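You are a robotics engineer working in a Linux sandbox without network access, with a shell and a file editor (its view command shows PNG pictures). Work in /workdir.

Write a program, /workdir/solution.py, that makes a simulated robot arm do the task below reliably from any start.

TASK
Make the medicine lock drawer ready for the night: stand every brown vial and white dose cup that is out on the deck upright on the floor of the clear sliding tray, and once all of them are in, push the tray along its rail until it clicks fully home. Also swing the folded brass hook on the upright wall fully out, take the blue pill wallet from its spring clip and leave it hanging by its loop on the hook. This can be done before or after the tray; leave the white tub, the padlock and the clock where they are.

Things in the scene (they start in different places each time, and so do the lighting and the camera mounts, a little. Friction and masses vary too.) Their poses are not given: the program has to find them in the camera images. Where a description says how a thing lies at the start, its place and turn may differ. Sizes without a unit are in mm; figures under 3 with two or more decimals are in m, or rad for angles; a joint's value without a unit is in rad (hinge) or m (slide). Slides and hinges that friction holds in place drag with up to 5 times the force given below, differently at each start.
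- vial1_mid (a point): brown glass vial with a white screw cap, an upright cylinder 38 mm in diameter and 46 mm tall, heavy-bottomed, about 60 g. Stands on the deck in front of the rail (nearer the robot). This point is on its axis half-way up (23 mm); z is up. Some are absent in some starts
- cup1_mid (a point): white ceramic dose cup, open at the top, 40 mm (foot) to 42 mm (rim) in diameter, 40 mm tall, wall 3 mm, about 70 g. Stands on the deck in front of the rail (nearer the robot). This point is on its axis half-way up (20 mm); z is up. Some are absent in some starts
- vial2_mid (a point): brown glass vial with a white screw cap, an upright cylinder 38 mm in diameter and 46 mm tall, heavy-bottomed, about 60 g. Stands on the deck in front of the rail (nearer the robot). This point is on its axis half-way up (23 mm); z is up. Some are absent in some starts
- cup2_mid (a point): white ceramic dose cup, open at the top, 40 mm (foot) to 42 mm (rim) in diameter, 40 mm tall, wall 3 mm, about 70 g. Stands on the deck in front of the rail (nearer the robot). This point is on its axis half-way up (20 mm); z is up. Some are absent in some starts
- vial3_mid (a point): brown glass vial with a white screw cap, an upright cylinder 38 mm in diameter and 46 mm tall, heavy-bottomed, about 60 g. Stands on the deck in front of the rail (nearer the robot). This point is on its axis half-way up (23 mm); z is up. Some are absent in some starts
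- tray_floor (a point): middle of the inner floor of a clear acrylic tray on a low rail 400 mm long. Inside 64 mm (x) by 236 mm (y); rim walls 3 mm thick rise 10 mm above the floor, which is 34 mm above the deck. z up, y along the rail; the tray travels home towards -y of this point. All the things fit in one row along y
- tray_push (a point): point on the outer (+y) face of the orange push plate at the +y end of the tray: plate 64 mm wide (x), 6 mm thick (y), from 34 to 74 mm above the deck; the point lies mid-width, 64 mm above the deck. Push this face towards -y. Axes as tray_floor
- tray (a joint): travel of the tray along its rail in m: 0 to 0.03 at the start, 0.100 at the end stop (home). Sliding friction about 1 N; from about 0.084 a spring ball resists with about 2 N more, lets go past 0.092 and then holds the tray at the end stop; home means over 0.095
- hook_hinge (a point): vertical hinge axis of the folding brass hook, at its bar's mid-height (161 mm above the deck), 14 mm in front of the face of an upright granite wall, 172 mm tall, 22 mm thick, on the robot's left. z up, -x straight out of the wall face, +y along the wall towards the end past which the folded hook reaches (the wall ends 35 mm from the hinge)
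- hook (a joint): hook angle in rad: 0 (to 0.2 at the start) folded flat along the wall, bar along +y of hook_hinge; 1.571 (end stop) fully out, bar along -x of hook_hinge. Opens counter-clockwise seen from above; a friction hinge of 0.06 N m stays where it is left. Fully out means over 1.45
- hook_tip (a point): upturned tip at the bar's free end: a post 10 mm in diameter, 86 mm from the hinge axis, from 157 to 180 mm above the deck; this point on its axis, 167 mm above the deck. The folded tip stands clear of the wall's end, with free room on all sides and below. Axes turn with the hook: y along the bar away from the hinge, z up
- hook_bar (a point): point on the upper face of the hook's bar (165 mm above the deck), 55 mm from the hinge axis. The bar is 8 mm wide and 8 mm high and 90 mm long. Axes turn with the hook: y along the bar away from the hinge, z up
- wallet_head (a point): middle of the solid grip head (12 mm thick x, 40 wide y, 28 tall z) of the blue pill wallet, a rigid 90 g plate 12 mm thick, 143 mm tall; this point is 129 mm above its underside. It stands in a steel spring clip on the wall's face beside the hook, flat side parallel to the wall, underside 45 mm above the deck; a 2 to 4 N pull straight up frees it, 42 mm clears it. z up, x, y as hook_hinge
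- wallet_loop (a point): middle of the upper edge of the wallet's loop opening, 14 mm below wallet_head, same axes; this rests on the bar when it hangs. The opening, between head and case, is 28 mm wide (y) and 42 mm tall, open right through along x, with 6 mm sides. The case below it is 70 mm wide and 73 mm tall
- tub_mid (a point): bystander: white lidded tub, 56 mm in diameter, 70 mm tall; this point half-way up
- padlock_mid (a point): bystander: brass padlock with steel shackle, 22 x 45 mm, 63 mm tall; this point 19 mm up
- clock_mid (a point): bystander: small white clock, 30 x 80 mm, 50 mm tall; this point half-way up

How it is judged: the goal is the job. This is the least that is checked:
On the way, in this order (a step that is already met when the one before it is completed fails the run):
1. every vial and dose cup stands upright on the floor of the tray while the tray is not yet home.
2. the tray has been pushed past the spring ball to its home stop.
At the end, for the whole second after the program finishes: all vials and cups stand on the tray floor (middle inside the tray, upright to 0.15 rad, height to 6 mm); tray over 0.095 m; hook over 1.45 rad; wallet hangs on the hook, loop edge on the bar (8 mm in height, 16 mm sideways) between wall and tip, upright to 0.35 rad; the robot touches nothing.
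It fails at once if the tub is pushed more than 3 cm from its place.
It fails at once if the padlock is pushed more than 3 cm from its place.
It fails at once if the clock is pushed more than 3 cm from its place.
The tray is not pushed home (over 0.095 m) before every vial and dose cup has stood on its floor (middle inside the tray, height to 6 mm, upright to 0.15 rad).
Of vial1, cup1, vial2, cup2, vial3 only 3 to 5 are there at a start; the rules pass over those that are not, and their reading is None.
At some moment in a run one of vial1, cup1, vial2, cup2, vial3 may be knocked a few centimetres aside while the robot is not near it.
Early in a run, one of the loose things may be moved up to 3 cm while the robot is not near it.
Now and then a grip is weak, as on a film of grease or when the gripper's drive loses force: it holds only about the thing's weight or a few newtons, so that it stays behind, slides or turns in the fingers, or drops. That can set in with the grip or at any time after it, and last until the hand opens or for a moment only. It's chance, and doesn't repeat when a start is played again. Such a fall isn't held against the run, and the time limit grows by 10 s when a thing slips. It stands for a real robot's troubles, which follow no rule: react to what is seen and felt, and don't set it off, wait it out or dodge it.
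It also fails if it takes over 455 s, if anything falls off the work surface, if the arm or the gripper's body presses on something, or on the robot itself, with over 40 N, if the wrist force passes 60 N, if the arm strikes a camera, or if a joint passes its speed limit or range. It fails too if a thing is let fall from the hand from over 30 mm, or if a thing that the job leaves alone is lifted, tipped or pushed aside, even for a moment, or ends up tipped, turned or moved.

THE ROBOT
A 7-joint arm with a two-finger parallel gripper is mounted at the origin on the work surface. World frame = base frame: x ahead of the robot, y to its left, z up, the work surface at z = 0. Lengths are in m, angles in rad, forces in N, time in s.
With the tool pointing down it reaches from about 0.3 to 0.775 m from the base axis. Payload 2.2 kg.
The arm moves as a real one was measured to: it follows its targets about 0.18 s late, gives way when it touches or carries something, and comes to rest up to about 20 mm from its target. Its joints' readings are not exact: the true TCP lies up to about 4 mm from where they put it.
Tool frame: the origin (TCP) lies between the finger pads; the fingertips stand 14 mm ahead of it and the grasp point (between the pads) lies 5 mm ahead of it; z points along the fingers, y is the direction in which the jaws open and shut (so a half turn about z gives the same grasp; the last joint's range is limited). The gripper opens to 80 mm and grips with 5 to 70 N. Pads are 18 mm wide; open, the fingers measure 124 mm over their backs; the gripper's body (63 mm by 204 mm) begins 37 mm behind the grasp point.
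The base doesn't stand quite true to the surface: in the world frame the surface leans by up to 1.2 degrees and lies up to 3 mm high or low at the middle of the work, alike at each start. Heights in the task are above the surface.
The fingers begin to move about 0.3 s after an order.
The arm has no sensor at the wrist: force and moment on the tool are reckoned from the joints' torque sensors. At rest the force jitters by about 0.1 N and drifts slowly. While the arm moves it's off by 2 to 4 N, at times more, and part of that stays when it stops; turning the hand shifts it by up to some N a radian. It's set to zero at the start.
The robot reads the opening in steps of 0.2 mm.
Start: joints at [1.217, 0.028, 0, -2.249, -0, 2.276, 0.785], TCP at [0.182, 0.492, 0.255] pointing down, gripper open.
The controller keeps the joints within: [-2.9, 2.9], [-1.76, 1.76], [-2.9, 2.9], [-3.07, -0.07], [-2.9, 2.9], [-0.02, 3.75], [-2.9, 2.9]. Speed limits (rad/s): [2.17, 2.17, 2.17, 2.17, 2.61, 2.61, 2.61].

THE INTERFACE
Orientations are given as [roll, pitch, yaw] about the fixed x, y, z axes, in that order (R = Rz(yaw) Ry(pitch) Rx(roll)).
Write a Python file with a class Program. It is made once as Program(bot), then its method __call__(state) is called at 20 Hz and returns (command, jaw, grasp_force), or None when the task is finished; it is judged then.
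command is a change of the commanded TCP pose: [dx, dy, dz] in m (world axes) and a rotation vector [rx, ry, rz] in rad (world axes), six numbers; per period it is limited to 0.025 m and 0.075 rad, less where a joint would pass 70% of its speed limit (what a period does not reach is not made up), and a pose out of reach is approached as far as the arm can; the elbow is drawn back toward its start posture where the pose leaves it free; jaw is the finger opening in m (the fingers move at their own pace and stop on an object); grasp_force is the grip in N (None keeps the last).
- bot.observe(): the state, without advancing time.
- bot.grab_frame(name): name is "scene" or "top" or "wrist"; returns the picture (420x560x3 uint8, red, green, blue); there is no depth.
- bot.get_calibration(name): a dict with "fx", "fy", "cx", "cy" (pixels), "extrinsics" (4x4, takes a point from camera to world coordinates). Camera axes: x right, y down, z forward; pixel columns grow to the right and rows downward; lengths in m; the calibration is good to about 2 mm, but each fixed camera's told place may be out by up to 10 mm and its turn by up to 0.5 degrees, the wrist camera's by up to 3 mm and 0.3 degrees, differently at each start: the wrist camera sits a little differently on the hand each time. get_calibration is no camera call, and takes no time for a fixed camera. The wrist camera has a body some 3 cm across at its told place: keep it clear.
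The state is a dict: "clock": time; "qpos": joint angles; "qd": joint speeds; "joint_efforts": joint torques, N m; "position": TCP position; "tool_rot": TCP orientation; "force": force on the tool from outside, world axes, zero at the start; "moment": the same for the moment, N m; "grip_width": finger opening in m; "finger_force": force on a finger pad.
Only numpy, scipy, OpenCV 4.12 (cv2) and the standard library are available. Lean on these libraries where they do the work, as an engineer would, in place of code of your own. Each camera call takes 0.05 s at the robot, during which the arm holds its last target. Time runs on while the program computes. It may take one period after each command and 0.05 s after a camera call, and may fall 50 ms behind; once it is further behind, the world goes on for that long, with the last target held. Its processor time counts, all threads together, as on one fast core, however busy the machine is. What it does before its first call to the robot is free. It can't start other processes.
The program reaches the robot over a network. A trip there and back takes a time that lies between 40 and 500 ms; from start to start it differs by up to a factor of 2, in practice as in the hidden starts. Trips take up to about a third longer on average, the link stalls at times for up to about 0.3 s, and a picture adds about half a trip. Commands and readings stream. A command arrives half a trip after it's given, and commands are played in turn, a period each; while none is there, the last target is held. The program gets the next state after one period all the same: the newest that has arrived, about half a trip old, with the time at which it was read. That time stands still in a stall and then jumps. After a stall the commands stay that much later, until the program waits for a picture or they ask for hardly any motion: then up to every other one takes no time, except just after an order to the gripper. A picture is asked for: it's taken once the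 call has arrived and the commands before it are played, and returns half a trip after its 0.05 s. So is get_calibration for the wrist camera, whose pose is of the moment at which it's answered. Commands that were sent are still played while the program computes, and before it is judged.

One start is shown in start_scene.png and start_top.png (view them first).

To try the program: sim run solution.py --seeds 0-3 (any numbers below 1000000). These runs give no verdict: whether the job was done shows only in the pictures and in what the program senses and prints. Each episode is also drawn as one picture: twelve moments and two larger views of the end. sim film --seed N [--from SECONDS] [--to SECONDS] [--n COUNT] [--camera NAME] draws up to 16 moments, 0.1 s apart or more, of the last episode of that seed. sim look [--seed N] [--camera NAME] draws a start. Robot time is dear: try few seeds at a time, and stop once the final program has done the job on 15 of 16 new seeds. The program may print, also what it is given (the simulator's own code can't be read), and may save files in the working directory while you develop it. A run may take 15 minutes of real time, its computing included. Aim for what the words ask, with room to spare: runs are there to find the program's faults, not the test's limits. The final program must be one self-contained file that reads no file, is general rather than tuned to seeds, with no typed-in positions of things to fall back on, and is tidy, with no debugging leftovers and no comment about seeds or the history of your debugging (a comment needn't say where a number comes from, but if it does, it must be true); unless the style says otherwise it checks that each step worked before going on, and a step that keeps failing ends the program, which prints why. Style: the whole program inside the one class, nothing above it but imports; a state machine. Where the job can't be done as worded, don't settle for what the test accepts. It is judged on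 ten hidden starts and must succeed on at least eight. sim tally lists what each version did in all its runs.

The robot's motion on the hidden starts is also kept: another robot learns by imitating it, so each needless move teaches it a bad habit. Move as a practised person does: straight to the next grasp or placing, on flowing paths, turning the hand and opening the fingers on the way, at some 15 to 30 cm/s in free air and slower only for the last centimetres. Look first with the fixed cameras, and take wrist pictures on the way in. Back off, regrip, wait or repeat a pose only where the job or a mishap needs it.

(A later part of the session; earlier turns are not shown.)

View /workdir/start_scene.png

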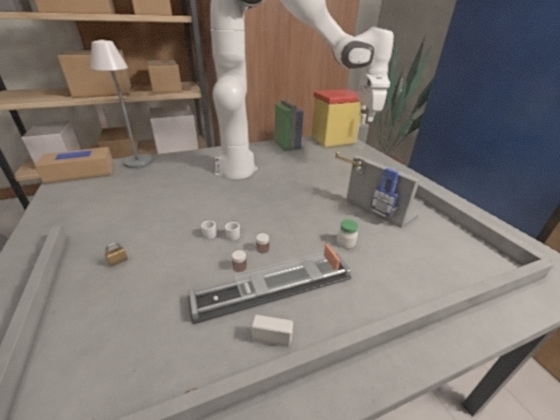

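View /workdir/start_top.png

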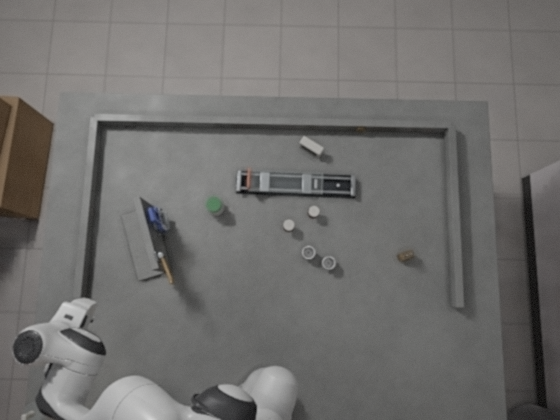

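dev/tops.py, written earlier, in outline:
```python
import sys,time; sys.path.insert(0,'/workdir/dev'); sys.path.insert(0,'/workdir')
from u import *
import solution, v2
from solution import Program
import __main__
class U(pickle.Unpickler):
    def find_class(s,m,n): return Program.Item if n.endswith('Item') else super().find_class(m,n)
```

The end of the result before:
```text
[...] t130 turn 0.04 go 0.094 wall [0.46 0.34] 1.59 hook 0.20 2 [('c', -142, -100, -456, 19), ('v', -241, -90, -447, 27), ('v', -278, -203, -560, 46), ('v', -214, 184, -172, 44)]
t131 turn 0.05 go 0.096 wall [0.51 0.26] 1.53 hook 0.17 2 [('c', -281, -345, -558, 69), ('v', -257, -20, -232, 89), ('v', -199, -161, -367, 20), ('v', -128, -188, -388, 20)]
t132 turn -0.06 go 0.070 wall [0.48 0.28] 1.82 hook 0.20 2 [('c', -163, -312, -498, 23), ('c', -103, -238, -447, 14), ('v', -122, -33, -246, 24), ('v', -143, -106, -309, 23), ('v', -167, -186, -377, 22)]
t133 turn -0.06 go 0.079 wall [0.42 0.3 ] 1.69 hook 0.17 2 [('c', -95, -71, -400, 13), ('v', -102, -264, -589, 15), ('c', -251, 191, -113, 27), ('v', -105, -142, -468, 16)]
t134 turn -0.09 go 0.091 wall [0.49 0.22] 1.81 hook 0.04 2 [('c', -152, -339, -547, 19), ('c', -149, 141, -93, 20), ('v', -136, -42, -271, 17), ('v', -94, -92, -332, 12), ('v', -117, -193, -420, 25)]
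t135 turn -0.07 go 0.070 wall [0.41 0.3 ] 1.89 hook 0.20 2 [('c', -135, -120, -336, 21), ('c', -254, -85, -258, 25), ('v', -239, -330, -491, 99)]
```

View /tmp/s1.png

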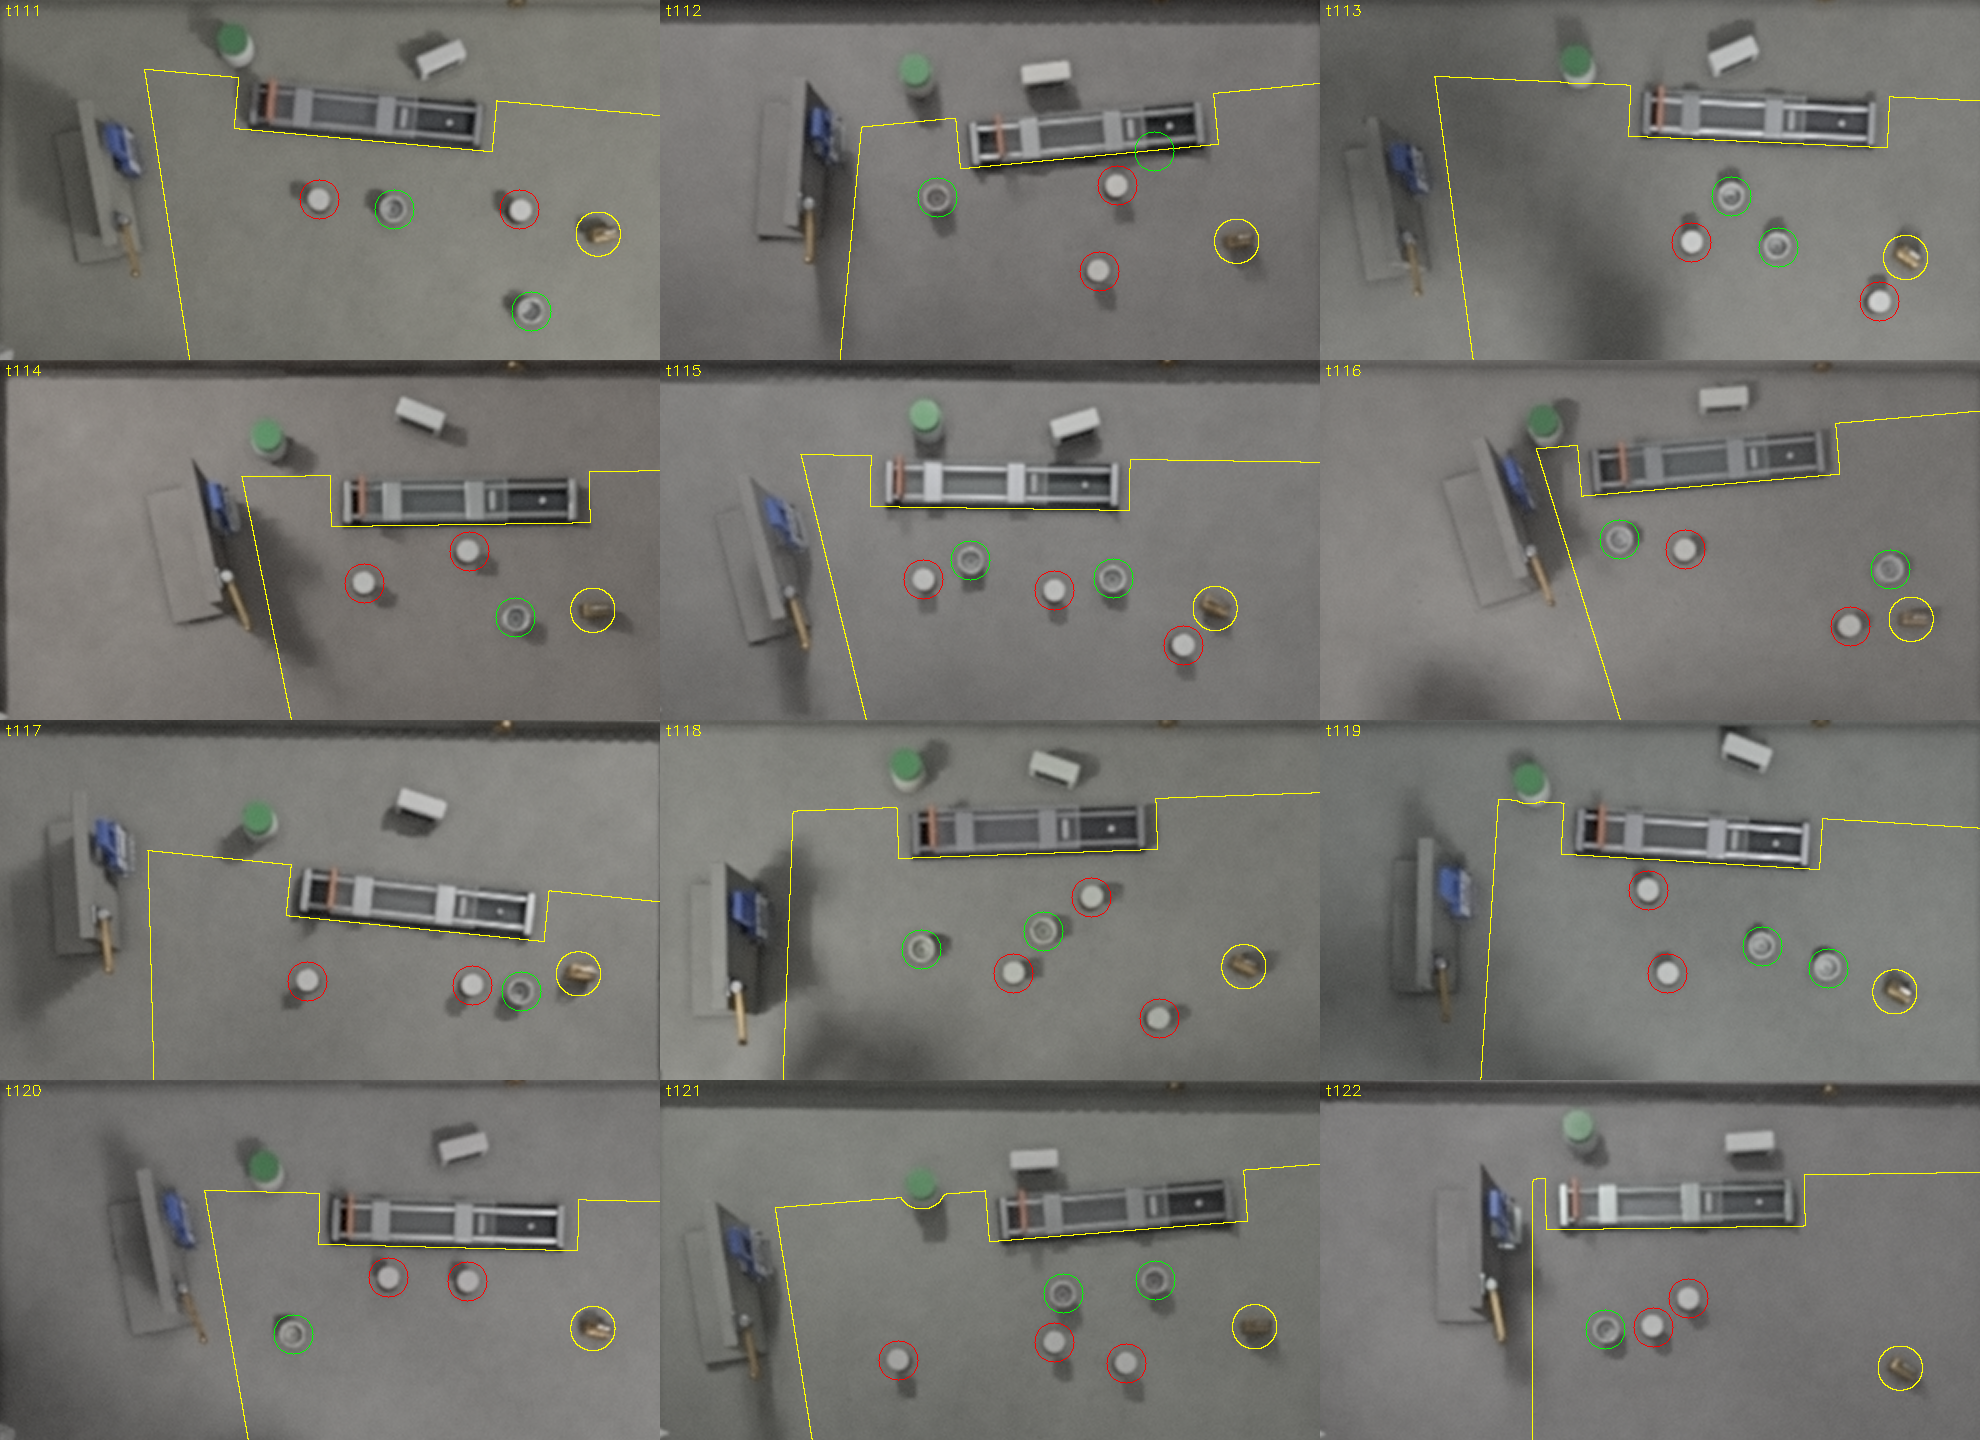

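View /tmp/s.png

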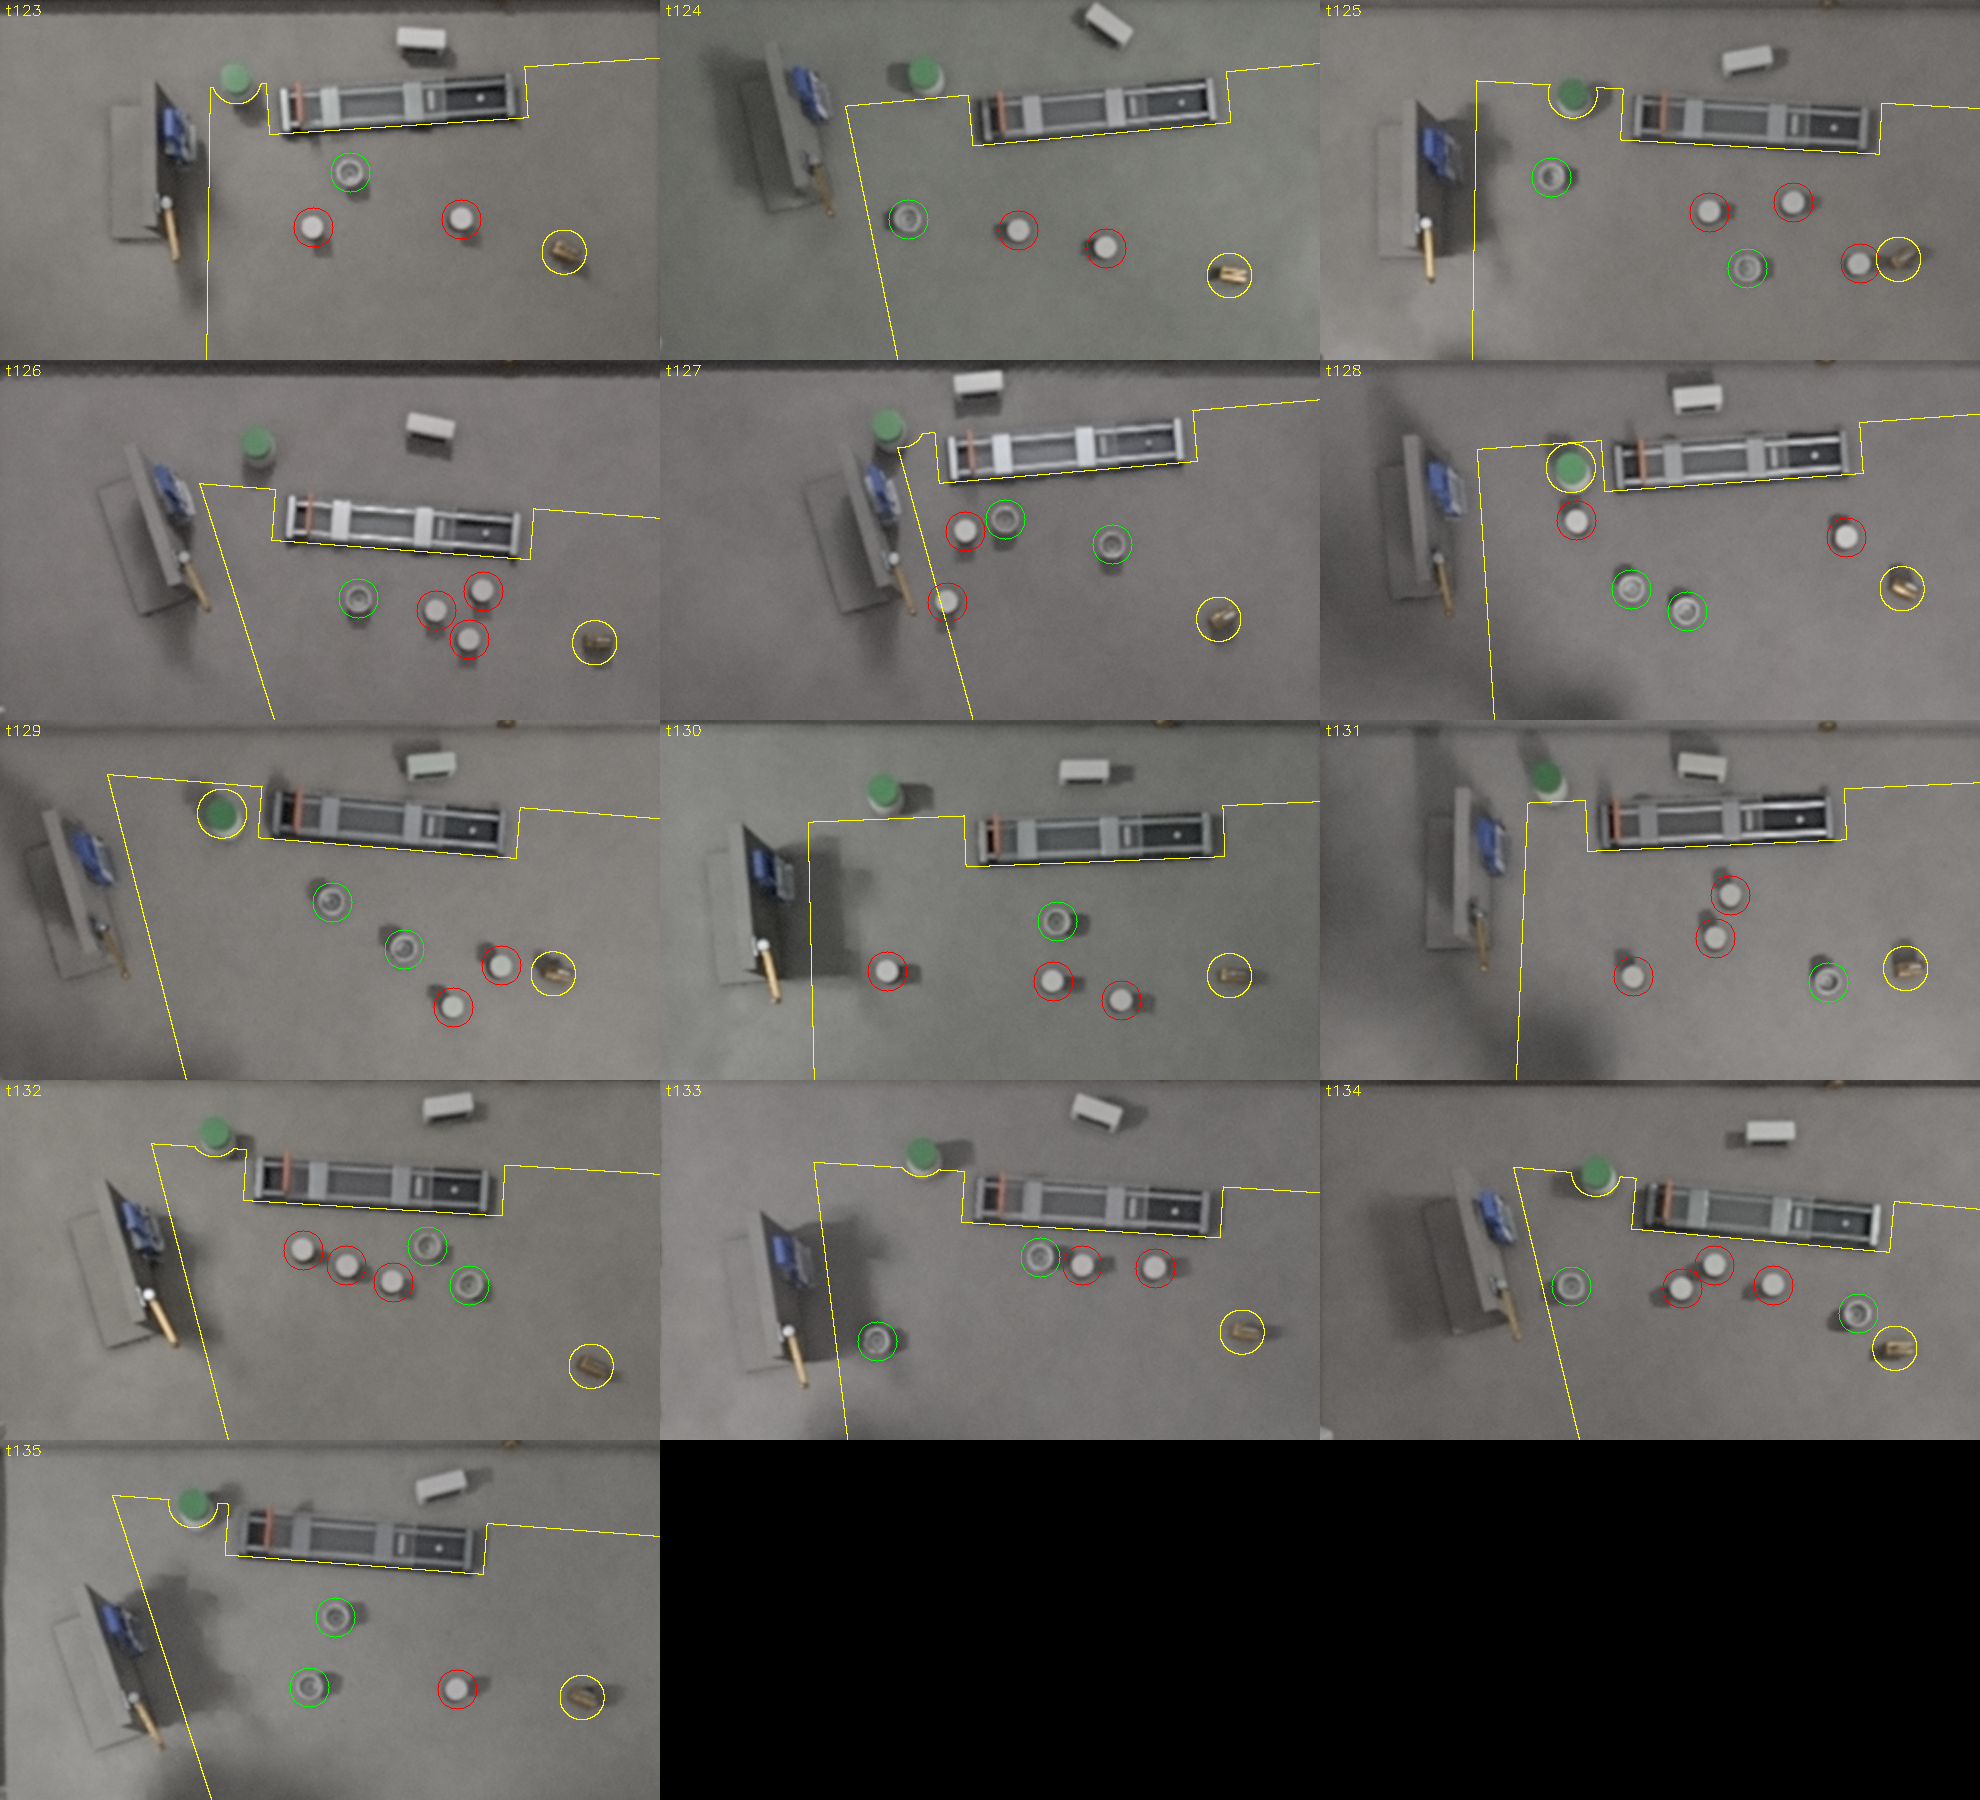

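```bash
cd /workdir && cat > dev/gt.py <<'P'
import sys,glob; sys.path.insert(0,'/workdir/dev'); sys.path.insert(0,'/workdir')
from tops import *
from types import SimpleNamespace as NS
from scipy import ndimage
def views():
    for f in sorted(glob.glob('/workdir/data/t1??.pkl'))+['/workdir/data/r%d.pkl'%i for i in range(12,24)]+sorted(glob.glob('/workdir/data/s??.pkl')):
        d=pickle.load(open(f,'rb'))
        if isinstance(d,dict): d=(d['top'],d['top_cal'])
        if len(d)==2: im,c=d; T=np.array(c['extrinsics']); v=NS(image=im,lens=c,rot=T[:3,:3],eye=T[:3,3])
        else: v=d[1][0][1]
        yield f[14:-4],v
if __name__=='__main__':
  G={}
  for n,v in views():
    P=Program(None); P.tray=P.find_tray(v); P.wall=P.find_wall(v); P.bystanders=P.find_bystanders(v)
    its=[i for i in P.find_items(v) if not(n in('t107','t112') and P.local(P.tray,i.foot)[0]>-.05)]
    G[n]=[(i.kind,i.foot) for i in its]
    if n=='t100': G[n].append(('cup',np.array([.85-254/600,.55-447/600,0])))
    if n=='t102': G[n].append(('cup',np.array([.85-264/600,.55-240/600,0])))
  pickle.dump(G,open('/workdir/dev/gt.pkl','wb')); print(v.eye,v.lens['fx']); print(G['t102'],[ (n,len(g)) for n,g in G.items() if len(g)<3])
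  A=np.array([f for g in G.values() for k,f in g]); print(A.min(0),A.max(0))
P
python3 dev/gt.py; cat > dev/offs.py <<'P'
from gt import *
for s in range(12,24):
    log,vs,fits=pickle.load(open('/workdir/data/r%d.pkl'%s,'rb')); P=Program(None); v=vs[0][1]
    P.tray=P.find_tray(v); P.wall=P.find_wall(v); P.bystanders=P.find_bystanders(v); its=P.find_items(v); t0,w0=P.tray.origin.copy(),P.wall.origin.copy(); wt=P.wall.turn; ha=P.hook_angle
    out=[]; pl=wl=None; done=set()
    for n,v,st,pk in vs:
        if pk is None: continue
        tr,wa,items,loaded,item,held,h,w=loads(pk)
        if n=='carry_item':
            i=min(its,key=lambda i:np.linalg.norm(i.foot-item.foot))
            if i not in done: out.append(((item.foot-i.foot)[:2]*1e3).astype(int).tolist()); done.add(i)
            if loaded and pl is None: pl=((tr.origin-t0)[:2]*1e3).astype(int)
        if n=='approach_wallet' and wl is None: wl=((wa.origin-w0)[:2]*1e3).astype(int),round(wa.turn-wt,2)
    print(s,out,'plate',pl,'wall',wl)
P
cd dev; python3 offs.py
```

```text
[ 0.2678 -0.0509  1.5425] 463.14561644341535
[('cup', array([ 0.38 , -0.294,  0.   ])), ('vial', array([ 0.452, -0.214,  0.   ])), ('cup', array([0.41, 0.15, 0.  ]))] []
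[ 0.33  -0.426  0.   ] [0.59  0.188 0.   ]
12 [[-1, -10], [0, -11], [0, -12], [0, -10]] plate [  2 -16] wall None
13 [[-9, -8], [-10, -9], [-9, -8], [-9, -10], [-8, -7]] plate [ -9 -15] wall (array([-10, -16]), np.float64(0.03))
14 [[0, -13], [2, -10], [5, -10], [2, -10]] plate [  5 -22] wall None
15 [[0, -7], [2, -5], [1, -8]] plate [  2 -12] wall None
16 [[5, 4], [6, 4], [7, 36]] plate [ 8 -1] wall None
17 [[10, -12], [13, -10], [11, -14], [15, -15]] plate [ 11 -14] wall (array([ 10, -16]), np.float64(0.01))
18 [[2, -6], [-2, -6], [-28, -47], [0, -9], [0, -5]] plate [  0 -14] wall (array([ -4, -12]), np.float64(0.02))
19 [[-7, -14], [-5, -13], [-41, -26]] plate [ -5 -20] wall (array([ -2, -15]), np.float64(0.02))
20 [[4, 8], [15, -63]] plate [2 0] wall (array([6, 0]), np.float64(0.04))
21 [[-13, -15], [-98, 143]] plate [-13 -14] wall (array([ -9, -21]), np.float64(0.0))
22 [[4, 0]] plate None wall None
23 [[2, 5], [1, 2], [-38, -53]] plate [4 0] wall (array([-1, -3]), np.float64(0.05))
```

```bash
cd /workdir/dev && cat > det.py <<'P'
from gt import *
G=pickle.load(open('gt.pkl','rb')); rows=[]; ims=[]
for n,v in views():
    P=Program(None); P.tray=P.find_tray(v); P.wall=P.find_wall(v); P.bystanders=P.find_bystanders(v)
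    points = P.grid([0.47, 0, 0.043], 0.25, 0.56, 0.002)
    grey = np.nan_to_num(P.sample(v, P.brightness(v), points))
    inside, cap, rim, outside = (P.around(grey, radius, 16) for radius in (5.5, 7, 9.5, 13.5))
    disc = np.sort(np.minimum(cap, inside) - outside, axis=0)[:6].mean(0)
    ring = np.sort(rim - (inside + outside) / 2, axis=0)[:10].mean(0)
    ring = 2 * np.minimum(ring, 1.5 * (rim - outside).mean(0)); c=np.maximum(disc,ring); hollow=(rim-inside).mean(0)
    for k,f in G[n]:
        m=np.linalg.norm(points[...,:2]-f[:2],axis=2)<.012; i=np.unravel_index((c*m).argmax(),c.shape)
        rows.append((round(float(c[i]),2),n,k,round(float(hollow[i]),2),cv2.resize(cv2.normalize(grey[i[0]-20:i[0]+21,i[1]-20:i[1]+21],None,0,255,32).astype(np.uint8),(164,164))))
    ok=(P.local(P.tray,points)[...,0]<-.06)|P.beside_rail(points)&(P.local(P.tray,points)[...,0]>-.045)
    w=P.local(P.wall,points); ok&=(w[...,0]<-.04)|(w[...,1]>.06); ok&=P.clear_of_bystanders(points)
    for k,f in G[n]: ok&=np.linalg.norm(points[...,:2]-f[:2],axis=2)>.03
    i=np.unravel_index((c*ok).argmax(),c.shape); ims.append((round(float(c[i]),2),n,points[i].round(2).tolist(),w[i].round(2).tolist()))
rows.sort(key=lambda r:r[0]); print([r[:4] for r in rows[:16]]); print(sorted(ims)[::-1][:14])
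print('hollow cup min',sorted(r[3] for r in rows if r[2]=='cup')[:6],'vial max',sorted(r[3] for r in rows if r[2]=='vial')[-6:])
save('/tmp/a.png',grid([r[4] for r in rows[:16]],8))
P
python3 det.py
```

View /tmp/a.png

```text
[(0.09, 't100', 'cup', 0.01), (0.2, 's10', 'cup', 0.03), (0.21, 'r21', 'vial', -0.29), (0.23, 'r18', 'cup', 0.03), (0.24, 't103', 'cup', -0.01), (0.24, 's06', 'cup', 0.07), (0.25, 'r18', 'cup', 0.09), (0.25, 'r21', 'vial', -0.34), (0.26, 't100', 'cup', 0.13), (0.26, 't131', 'vial', -0.34), (0.28, 't100', 'vial', -0.31), (0.28, 't129', 'vial', -0.33), (0.28, 't131', 'vial', -0.33), (0.29, 't121', 'vial', -0.33), (0.29, 'r17', 'vial', -0.33), (0.3, 't103', 'cup', 0.09)]
[(0.16, 't119', [0.59, 0.01, 0.04], [-0.29, -0.18, 0.04]), (0.11, 't120', [0.55, -0.08, 0.04], [-0.31, -0.01, 0.04]), (0.1, 't117', [0.5, 0.03, 0.04], [-0.31, 0.01, 0.04]), (0.1, 't104', [0.56, -0.2, 0.04], [-0.56, -0.14, 0.04]), (0.09, 's00', [0.69, 0.13, 0.04], [-0.15, -0.24, 0.04]), (0.08, 't134', [0.25, 0.55, 0.04], [0.38, 0.16, 0.04]), (0.08, 't114', [0.25, 0.56, 0.04], [0.44, 0.14, 0.04]), (0.08, 't109', [0.25, 0.55, 0.04], [0.17, 0.14, 0.04]), (0.07, 't133', [0.57, -0.28, 0.04], [-0.59, -0.07, 0.04]), (0.07, 't118', [0.34, 0.4, 0.04], [0.01, 0.07, 0.04]), (0.07, 't101', [0.6, -0.05, 0.04], [-0.33, -0.05, 0.04]), (0.07, 'r22', [0.61, 0.13, 0.04], [-0.27, -0.18, 0.04]), (0.07, 'r14', [0.55, 0.08, 0.04], [-0.29, -0.06, 0.04]), (0.06, 't111', [0.24, 0.55, 0.04], [0.26, 0.19, 0.04])]
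hollow cup min [-0.01, 0.01, 0.03, 0.03, 0.07, 0.07] vial max [-0.31, -0.31, -0.31, -0.31, -0.31, -0.29]
```

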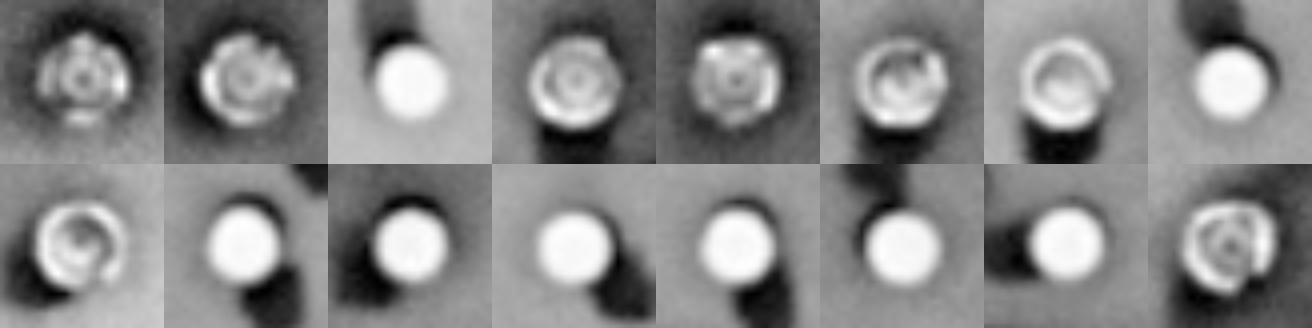

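```bash
cd /workdir/dev && cat > det2.py <<'P'
from gt import *
import collections
G=pickle.load(open('gt.pkl','rb')); T=collections.defaultdict(list); F=collections.defaultdict(list)
for n,v in views():
    P=Program(None); P.tray=P.find_tray(v); P.wall=P.find_wall(v); P.bystanders=P.find_bystanders(v)
    points = P.grid([0.47, 0, 0.043], 0.19, 0.50, 0.002)
    grey = np.nan_to_num(P.sample(v, P.brightness(v), points))
    inside, cap, rim, outside = (P.around(grey, radius, 16) for radius in (5.5, 7, 9.5, 13.5))
    disc = np.sort(np.minimum(cap, inside) - outside, axis=0)[:6].mean(0)
    ring = np.sort(rim - (inside + outside) / 2, axis=0)[:10].mean(0)
    ring = 2 * np.minimum(ring, 1.5 * (rim - outside).mean(0)); S={'old':np.maximum(disc,ring)}
    r85=P.around(grey,8.5,16); o12=P.around(grey,12.5,16); o16=P.around(grey,16,16)
    for nm,e in dict(a=np.maximum(rim,cap)-outside,b=np.maximum(rim,cap)-o12,c=r85-outside,d=np.maximum(rim,inside)-outside,e=np.maximum(rim,cap)-np.minimum(o12,o16)).items():
        S[nm+'q4']=ndimage.uniform_filter1d(e,4,axis=0,mode='wrap').min(0)
        S[nm+'q6']=ndimage.uniform_filter1d(e,6,axis=0,mode='wrap').min(0)
        S[nm+'q8']=ndimage.uniform_filter1d(e,8,axis=0,mode='wrap').min(0)
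        S[nm+'s10']=np.sort(e,0)[:10].mean(0)
        S[nm+'q6+old']=S[nm+'q6']+S['old']/2
    ok=(P.local(P.tray,points)[...,0]<-.06)|P.beside_rail(points)&(P.local(P.tray,points)[...,0]>-.045)
    w=P.local(P.wall,points); ok&=(w[...,0]<-.04)|(w[...,1]>.06); ok&=P.clear_of_bystanders(points)
    ms=[np.linalg.norm(points[...,:2]-f[:2],axis=2) for k,f in G[n]]
    for m in ms: ok&=m>.03
    for nm,c in S.items():
        for m in ms: T[nm].append((round(float(c[m<.012].max()),3),n))
        F[nm].append((round(float(c[ok].max()),3),n))
for nm in T: print(nm,sorted(T[nm])[:3],'|',sorted(F[nm])[::-1][:4])
P
python3 det2.py
```

```text
old [(0.094, 't100'), (0.198, 's10'), (0.21, 'r21')] | [(0.163, 't119'), (0.107, 't120'), (0.105, 't104'), (0.095, 't117')]
aq4 [(0.071, 't100'), (0.072, 't100'), (0.076, 't135')] | [(0.094, 't133'), (0.041, 's08'), (0.038, 'r15'), (0.037, 't116')]
aq6 [(0.085, 't135'), (0.09, 's03'), (0.09, 't100')] | [(0.135, 't133'), (0.098, 's05'), (0.089, 's02'), (0.089, 'r13')]
aq8 [(0.095, 't135'), (0.103, 'r21'), (0.103, 't100')] | [(0.141, 't133'), (0.135, 't127'), (0.128, 'r13'), (0.125, 's05')]
as10 [(0.097, 't135'), (0.111, 't135'), (0.114, 'r21')] | [(0.093, 't133'), (0.085, 'r13'), (0.083, 't119'), (0.081, 't104')]
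aq6+old [(0.123, 't100'), (0.221, 't100'), (0.256, 's06')] | [(0.139, 't133'), (0.093, 'r21'), (0.092, 's05'), (0.077, 'r18')]
bq4 [(0.066, 's03'), (0.07, 't100'), (0.07, 't135')] | [(0.085, 't133'), (0.054, 's08'), (0.039, 't104'), (0.036, 'r18')]
bq6 [(0.074, 't100'), (0.077, 's03'), (0.081, 't135')] | [(0.114, 't133'), (0.1, 't104'), (0.092, 's08'), (0.091, 's11')]
bq8 [(0.089, 's03'), (0.089, 't135'), (0.092, 'r21')] | [(0.137, 't133'), (0.131, 's08'), (0.126, 'r13'), (0.124, 's05')]
bs10 [(0.089, 't135'), (0.093, 't135'), (0.096, 'r21')] | [(0.087, 't133'), (0.084, 'r13'), (0.081, 't125'), (0.08, 's02')]
bq6+old [(0.114, 't100'), (0.218, 't100'), (0.245, 's06')] | [(0.117, 't133'), (0.076, 's05'), (0.075, 's02'), (0.075, 'r21')]
cq4 [(0.031, 't135'), (0.047, 't105'), (0.048, 'r12')] | [(0.082, 't133'), (0.037, 's08'), (0.036, 't116'), (0.027, 't130')]
cq6 [(0.05, 't135'), (0.066, 's03'), (0.066, 't100')] | [(0.103, 't133'), (0.081, 'r21'), (0.074, 's05'), (0.061, 't113')]
cq8 [(0.067, 't135'), (0.077, 's03'), (0.079, 's03')] | [(0.128, 't127'), (0.121, 't133'), (0.104, 'r21'), (0.104, 'r17')]
cs10 [(0.062, 't135'), (0.07, 's03'), (0.077, 't105')] | [(0.065, 't133'), (0.064, 't119'), (0.058, 't104'), (0.055, 'r14')]
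cq6+old [(0.113, 't100'), (0.195, 'r21'), (0.197, 't100')] | [(0.111, 't133'), (0.085, 'r21'), (0.074, 't127'), (0.073, 's05')]
dq4 [(0.076, 't135'), (0.077, 't100'), (0.08, 's03')] | [(0.084, 't133'), (0.05, 'r18'), (0.05, 'r15'), (0.044, 's08')]
dq6 [(0.085, 't135'), (0.09, 's03'), (0.095, 'r21')] | [(0.133, 't133'), (0.126, 's08'), (0.125, 't104'), (0.111, 'r13')]
dq8 [(0.095, 't135'), (0.103, 'r21'), (0.105, 's03')] | [(0.158, 'r13'), (0.154, 's08'), (0.147, 't133'), (0.146, 'r12')]
ds10 [(0.097, 't135'), (0.111, 't135'), (0.114, 'r21')] | [(0.12, 'r13'), (0.113, 's02'), (0.11, 't125'), (0.101, 't104')]
dq6+old [(0.153, 't100'), (0.23, 't100'), (0.256, 's06')] | [(0.138, 't133'), (0.115, 's08'), (0.104, 's11'), (0.1, 's05')]
eq4 [(0.072, 't135'), (0.074, 's03'), (0.075, 't100')] | [(0.116, 't133'), (0.065, 't101'), (0.063, 's08'), (0.056, 't104')]
eq6 [(0.083, 't135'), (0.087, 's03'), (0.096, 'r21')] | [(0.159, 't133'), (0.127, 'r21'), (0.123, 't104'), (0.122, 'r18')]
eq8 [(0.09, 't135'), (0.096, 's03'), (0.101, 'r21')] | [(0.163, 't101'), (0.162, 't133'), (0.162, 't127'), (0.151, 'r13')]
es10 [(0.091, 't135'), (0.103, 't135'), (0.11, 's03')] | [(0.133, 't133'), (0.13, 'r13'), (0.11, 't101'), (0.109, 's05')]
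eq6+old [(0.155, 't100'), (0.219, 't100'), (0.25, 's06')] | [(0.157, 't133'), (0.126, 'r21'), (0.119, 'r17'), (0.117, 't118')]
```

```bash
cd /workdir/dev && python3 - <<'P'
s=open('det2.py').read()
a=s.index("    r85=");b=s.index("    ok=(")
s=s[:a]+'''    e=np.maximum(rim,inside)-outside; q=ndimage.uniform_filter1d(e,4,axis=0,mode='wrap').min(0)
    r=np.sort(rim - (inside + outside) / 2, axis=0)[:10].mean(0)
    S['q+old/2']=q+S['old']/2; S['q+r+']=q+r.clip(0); S['q+r']=q+r; S['q+2r+']=q+2*r.clip(0); S['q']=q;S['2q+r+']=2*q+r.clip(0)
'''+s[b:]
s=s.replace("m>.03","m>.045").replace("[:3],'|'","[:5],'|'")
open('det2.py','w').write(s)
P
python3 det2.py
```

```text
old [(0.094, 't100'), (0.198, 's10'), (0.21, 'r21'), (0.226, 'r18'), (0.243, 't103')] | [(0.095, 't117'), (0.074, 'r14'), (0.067, 't118'), (0.067, 'r22')]
q+old/2 [(0.123, 't100'), (0.208, 't100'), (0.253, 't135'), (0.254, 's06'), (0.274, 's04')] | [(0.061, 'r18'), (0.059, 't130'), (0.057, 't133'), (0.053, 't116')]
q+r+ [(0.123, 't100'), (0.208, 't100'), (0.253, 't135'), (0.254, 's06'), (0.257, 'r21')] | [(0.06, 't133'), (0.05, 's08'), (0.05, 'r18'), (0.05, 'r15')]
q+r [(0.123, 't100'), (0.137, 'r21'), (0.157, 't100'), (0.16, 'r21'), (0.165, 't131')] | [(0.05, 's08'), (0.044, 't116'), (0.043, 't130'), (0.043, 't118')]
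q+2r+ [(0.164, 't100'), (0.257, 'r21'), (0.297, 'r21'), (0.318, 't100'), (0.324, 't131')] | [(0.077, 't118'), (0.064, 'r22'), (0.06, 't133'), (0.059, 't117')]
q [(0.076, 't135'), (0.077, 't100'), (0.08, 's03'), (0.081, 't100'), (0.086, 't135')] | [(0.06, 't133'), (0.05, 'r18'), (0.05, 'r15'), (0.044, 's08')]
2q+r+ [(0.204, 't100'), (0.285, 't100'), (0.329, 't135'), (0.371, 's03'), (0.377, 't132')] | [(0.119, 't133'), (0.101, 'r18'), (0.101, 'r15'), (0.093, 's08')]
```

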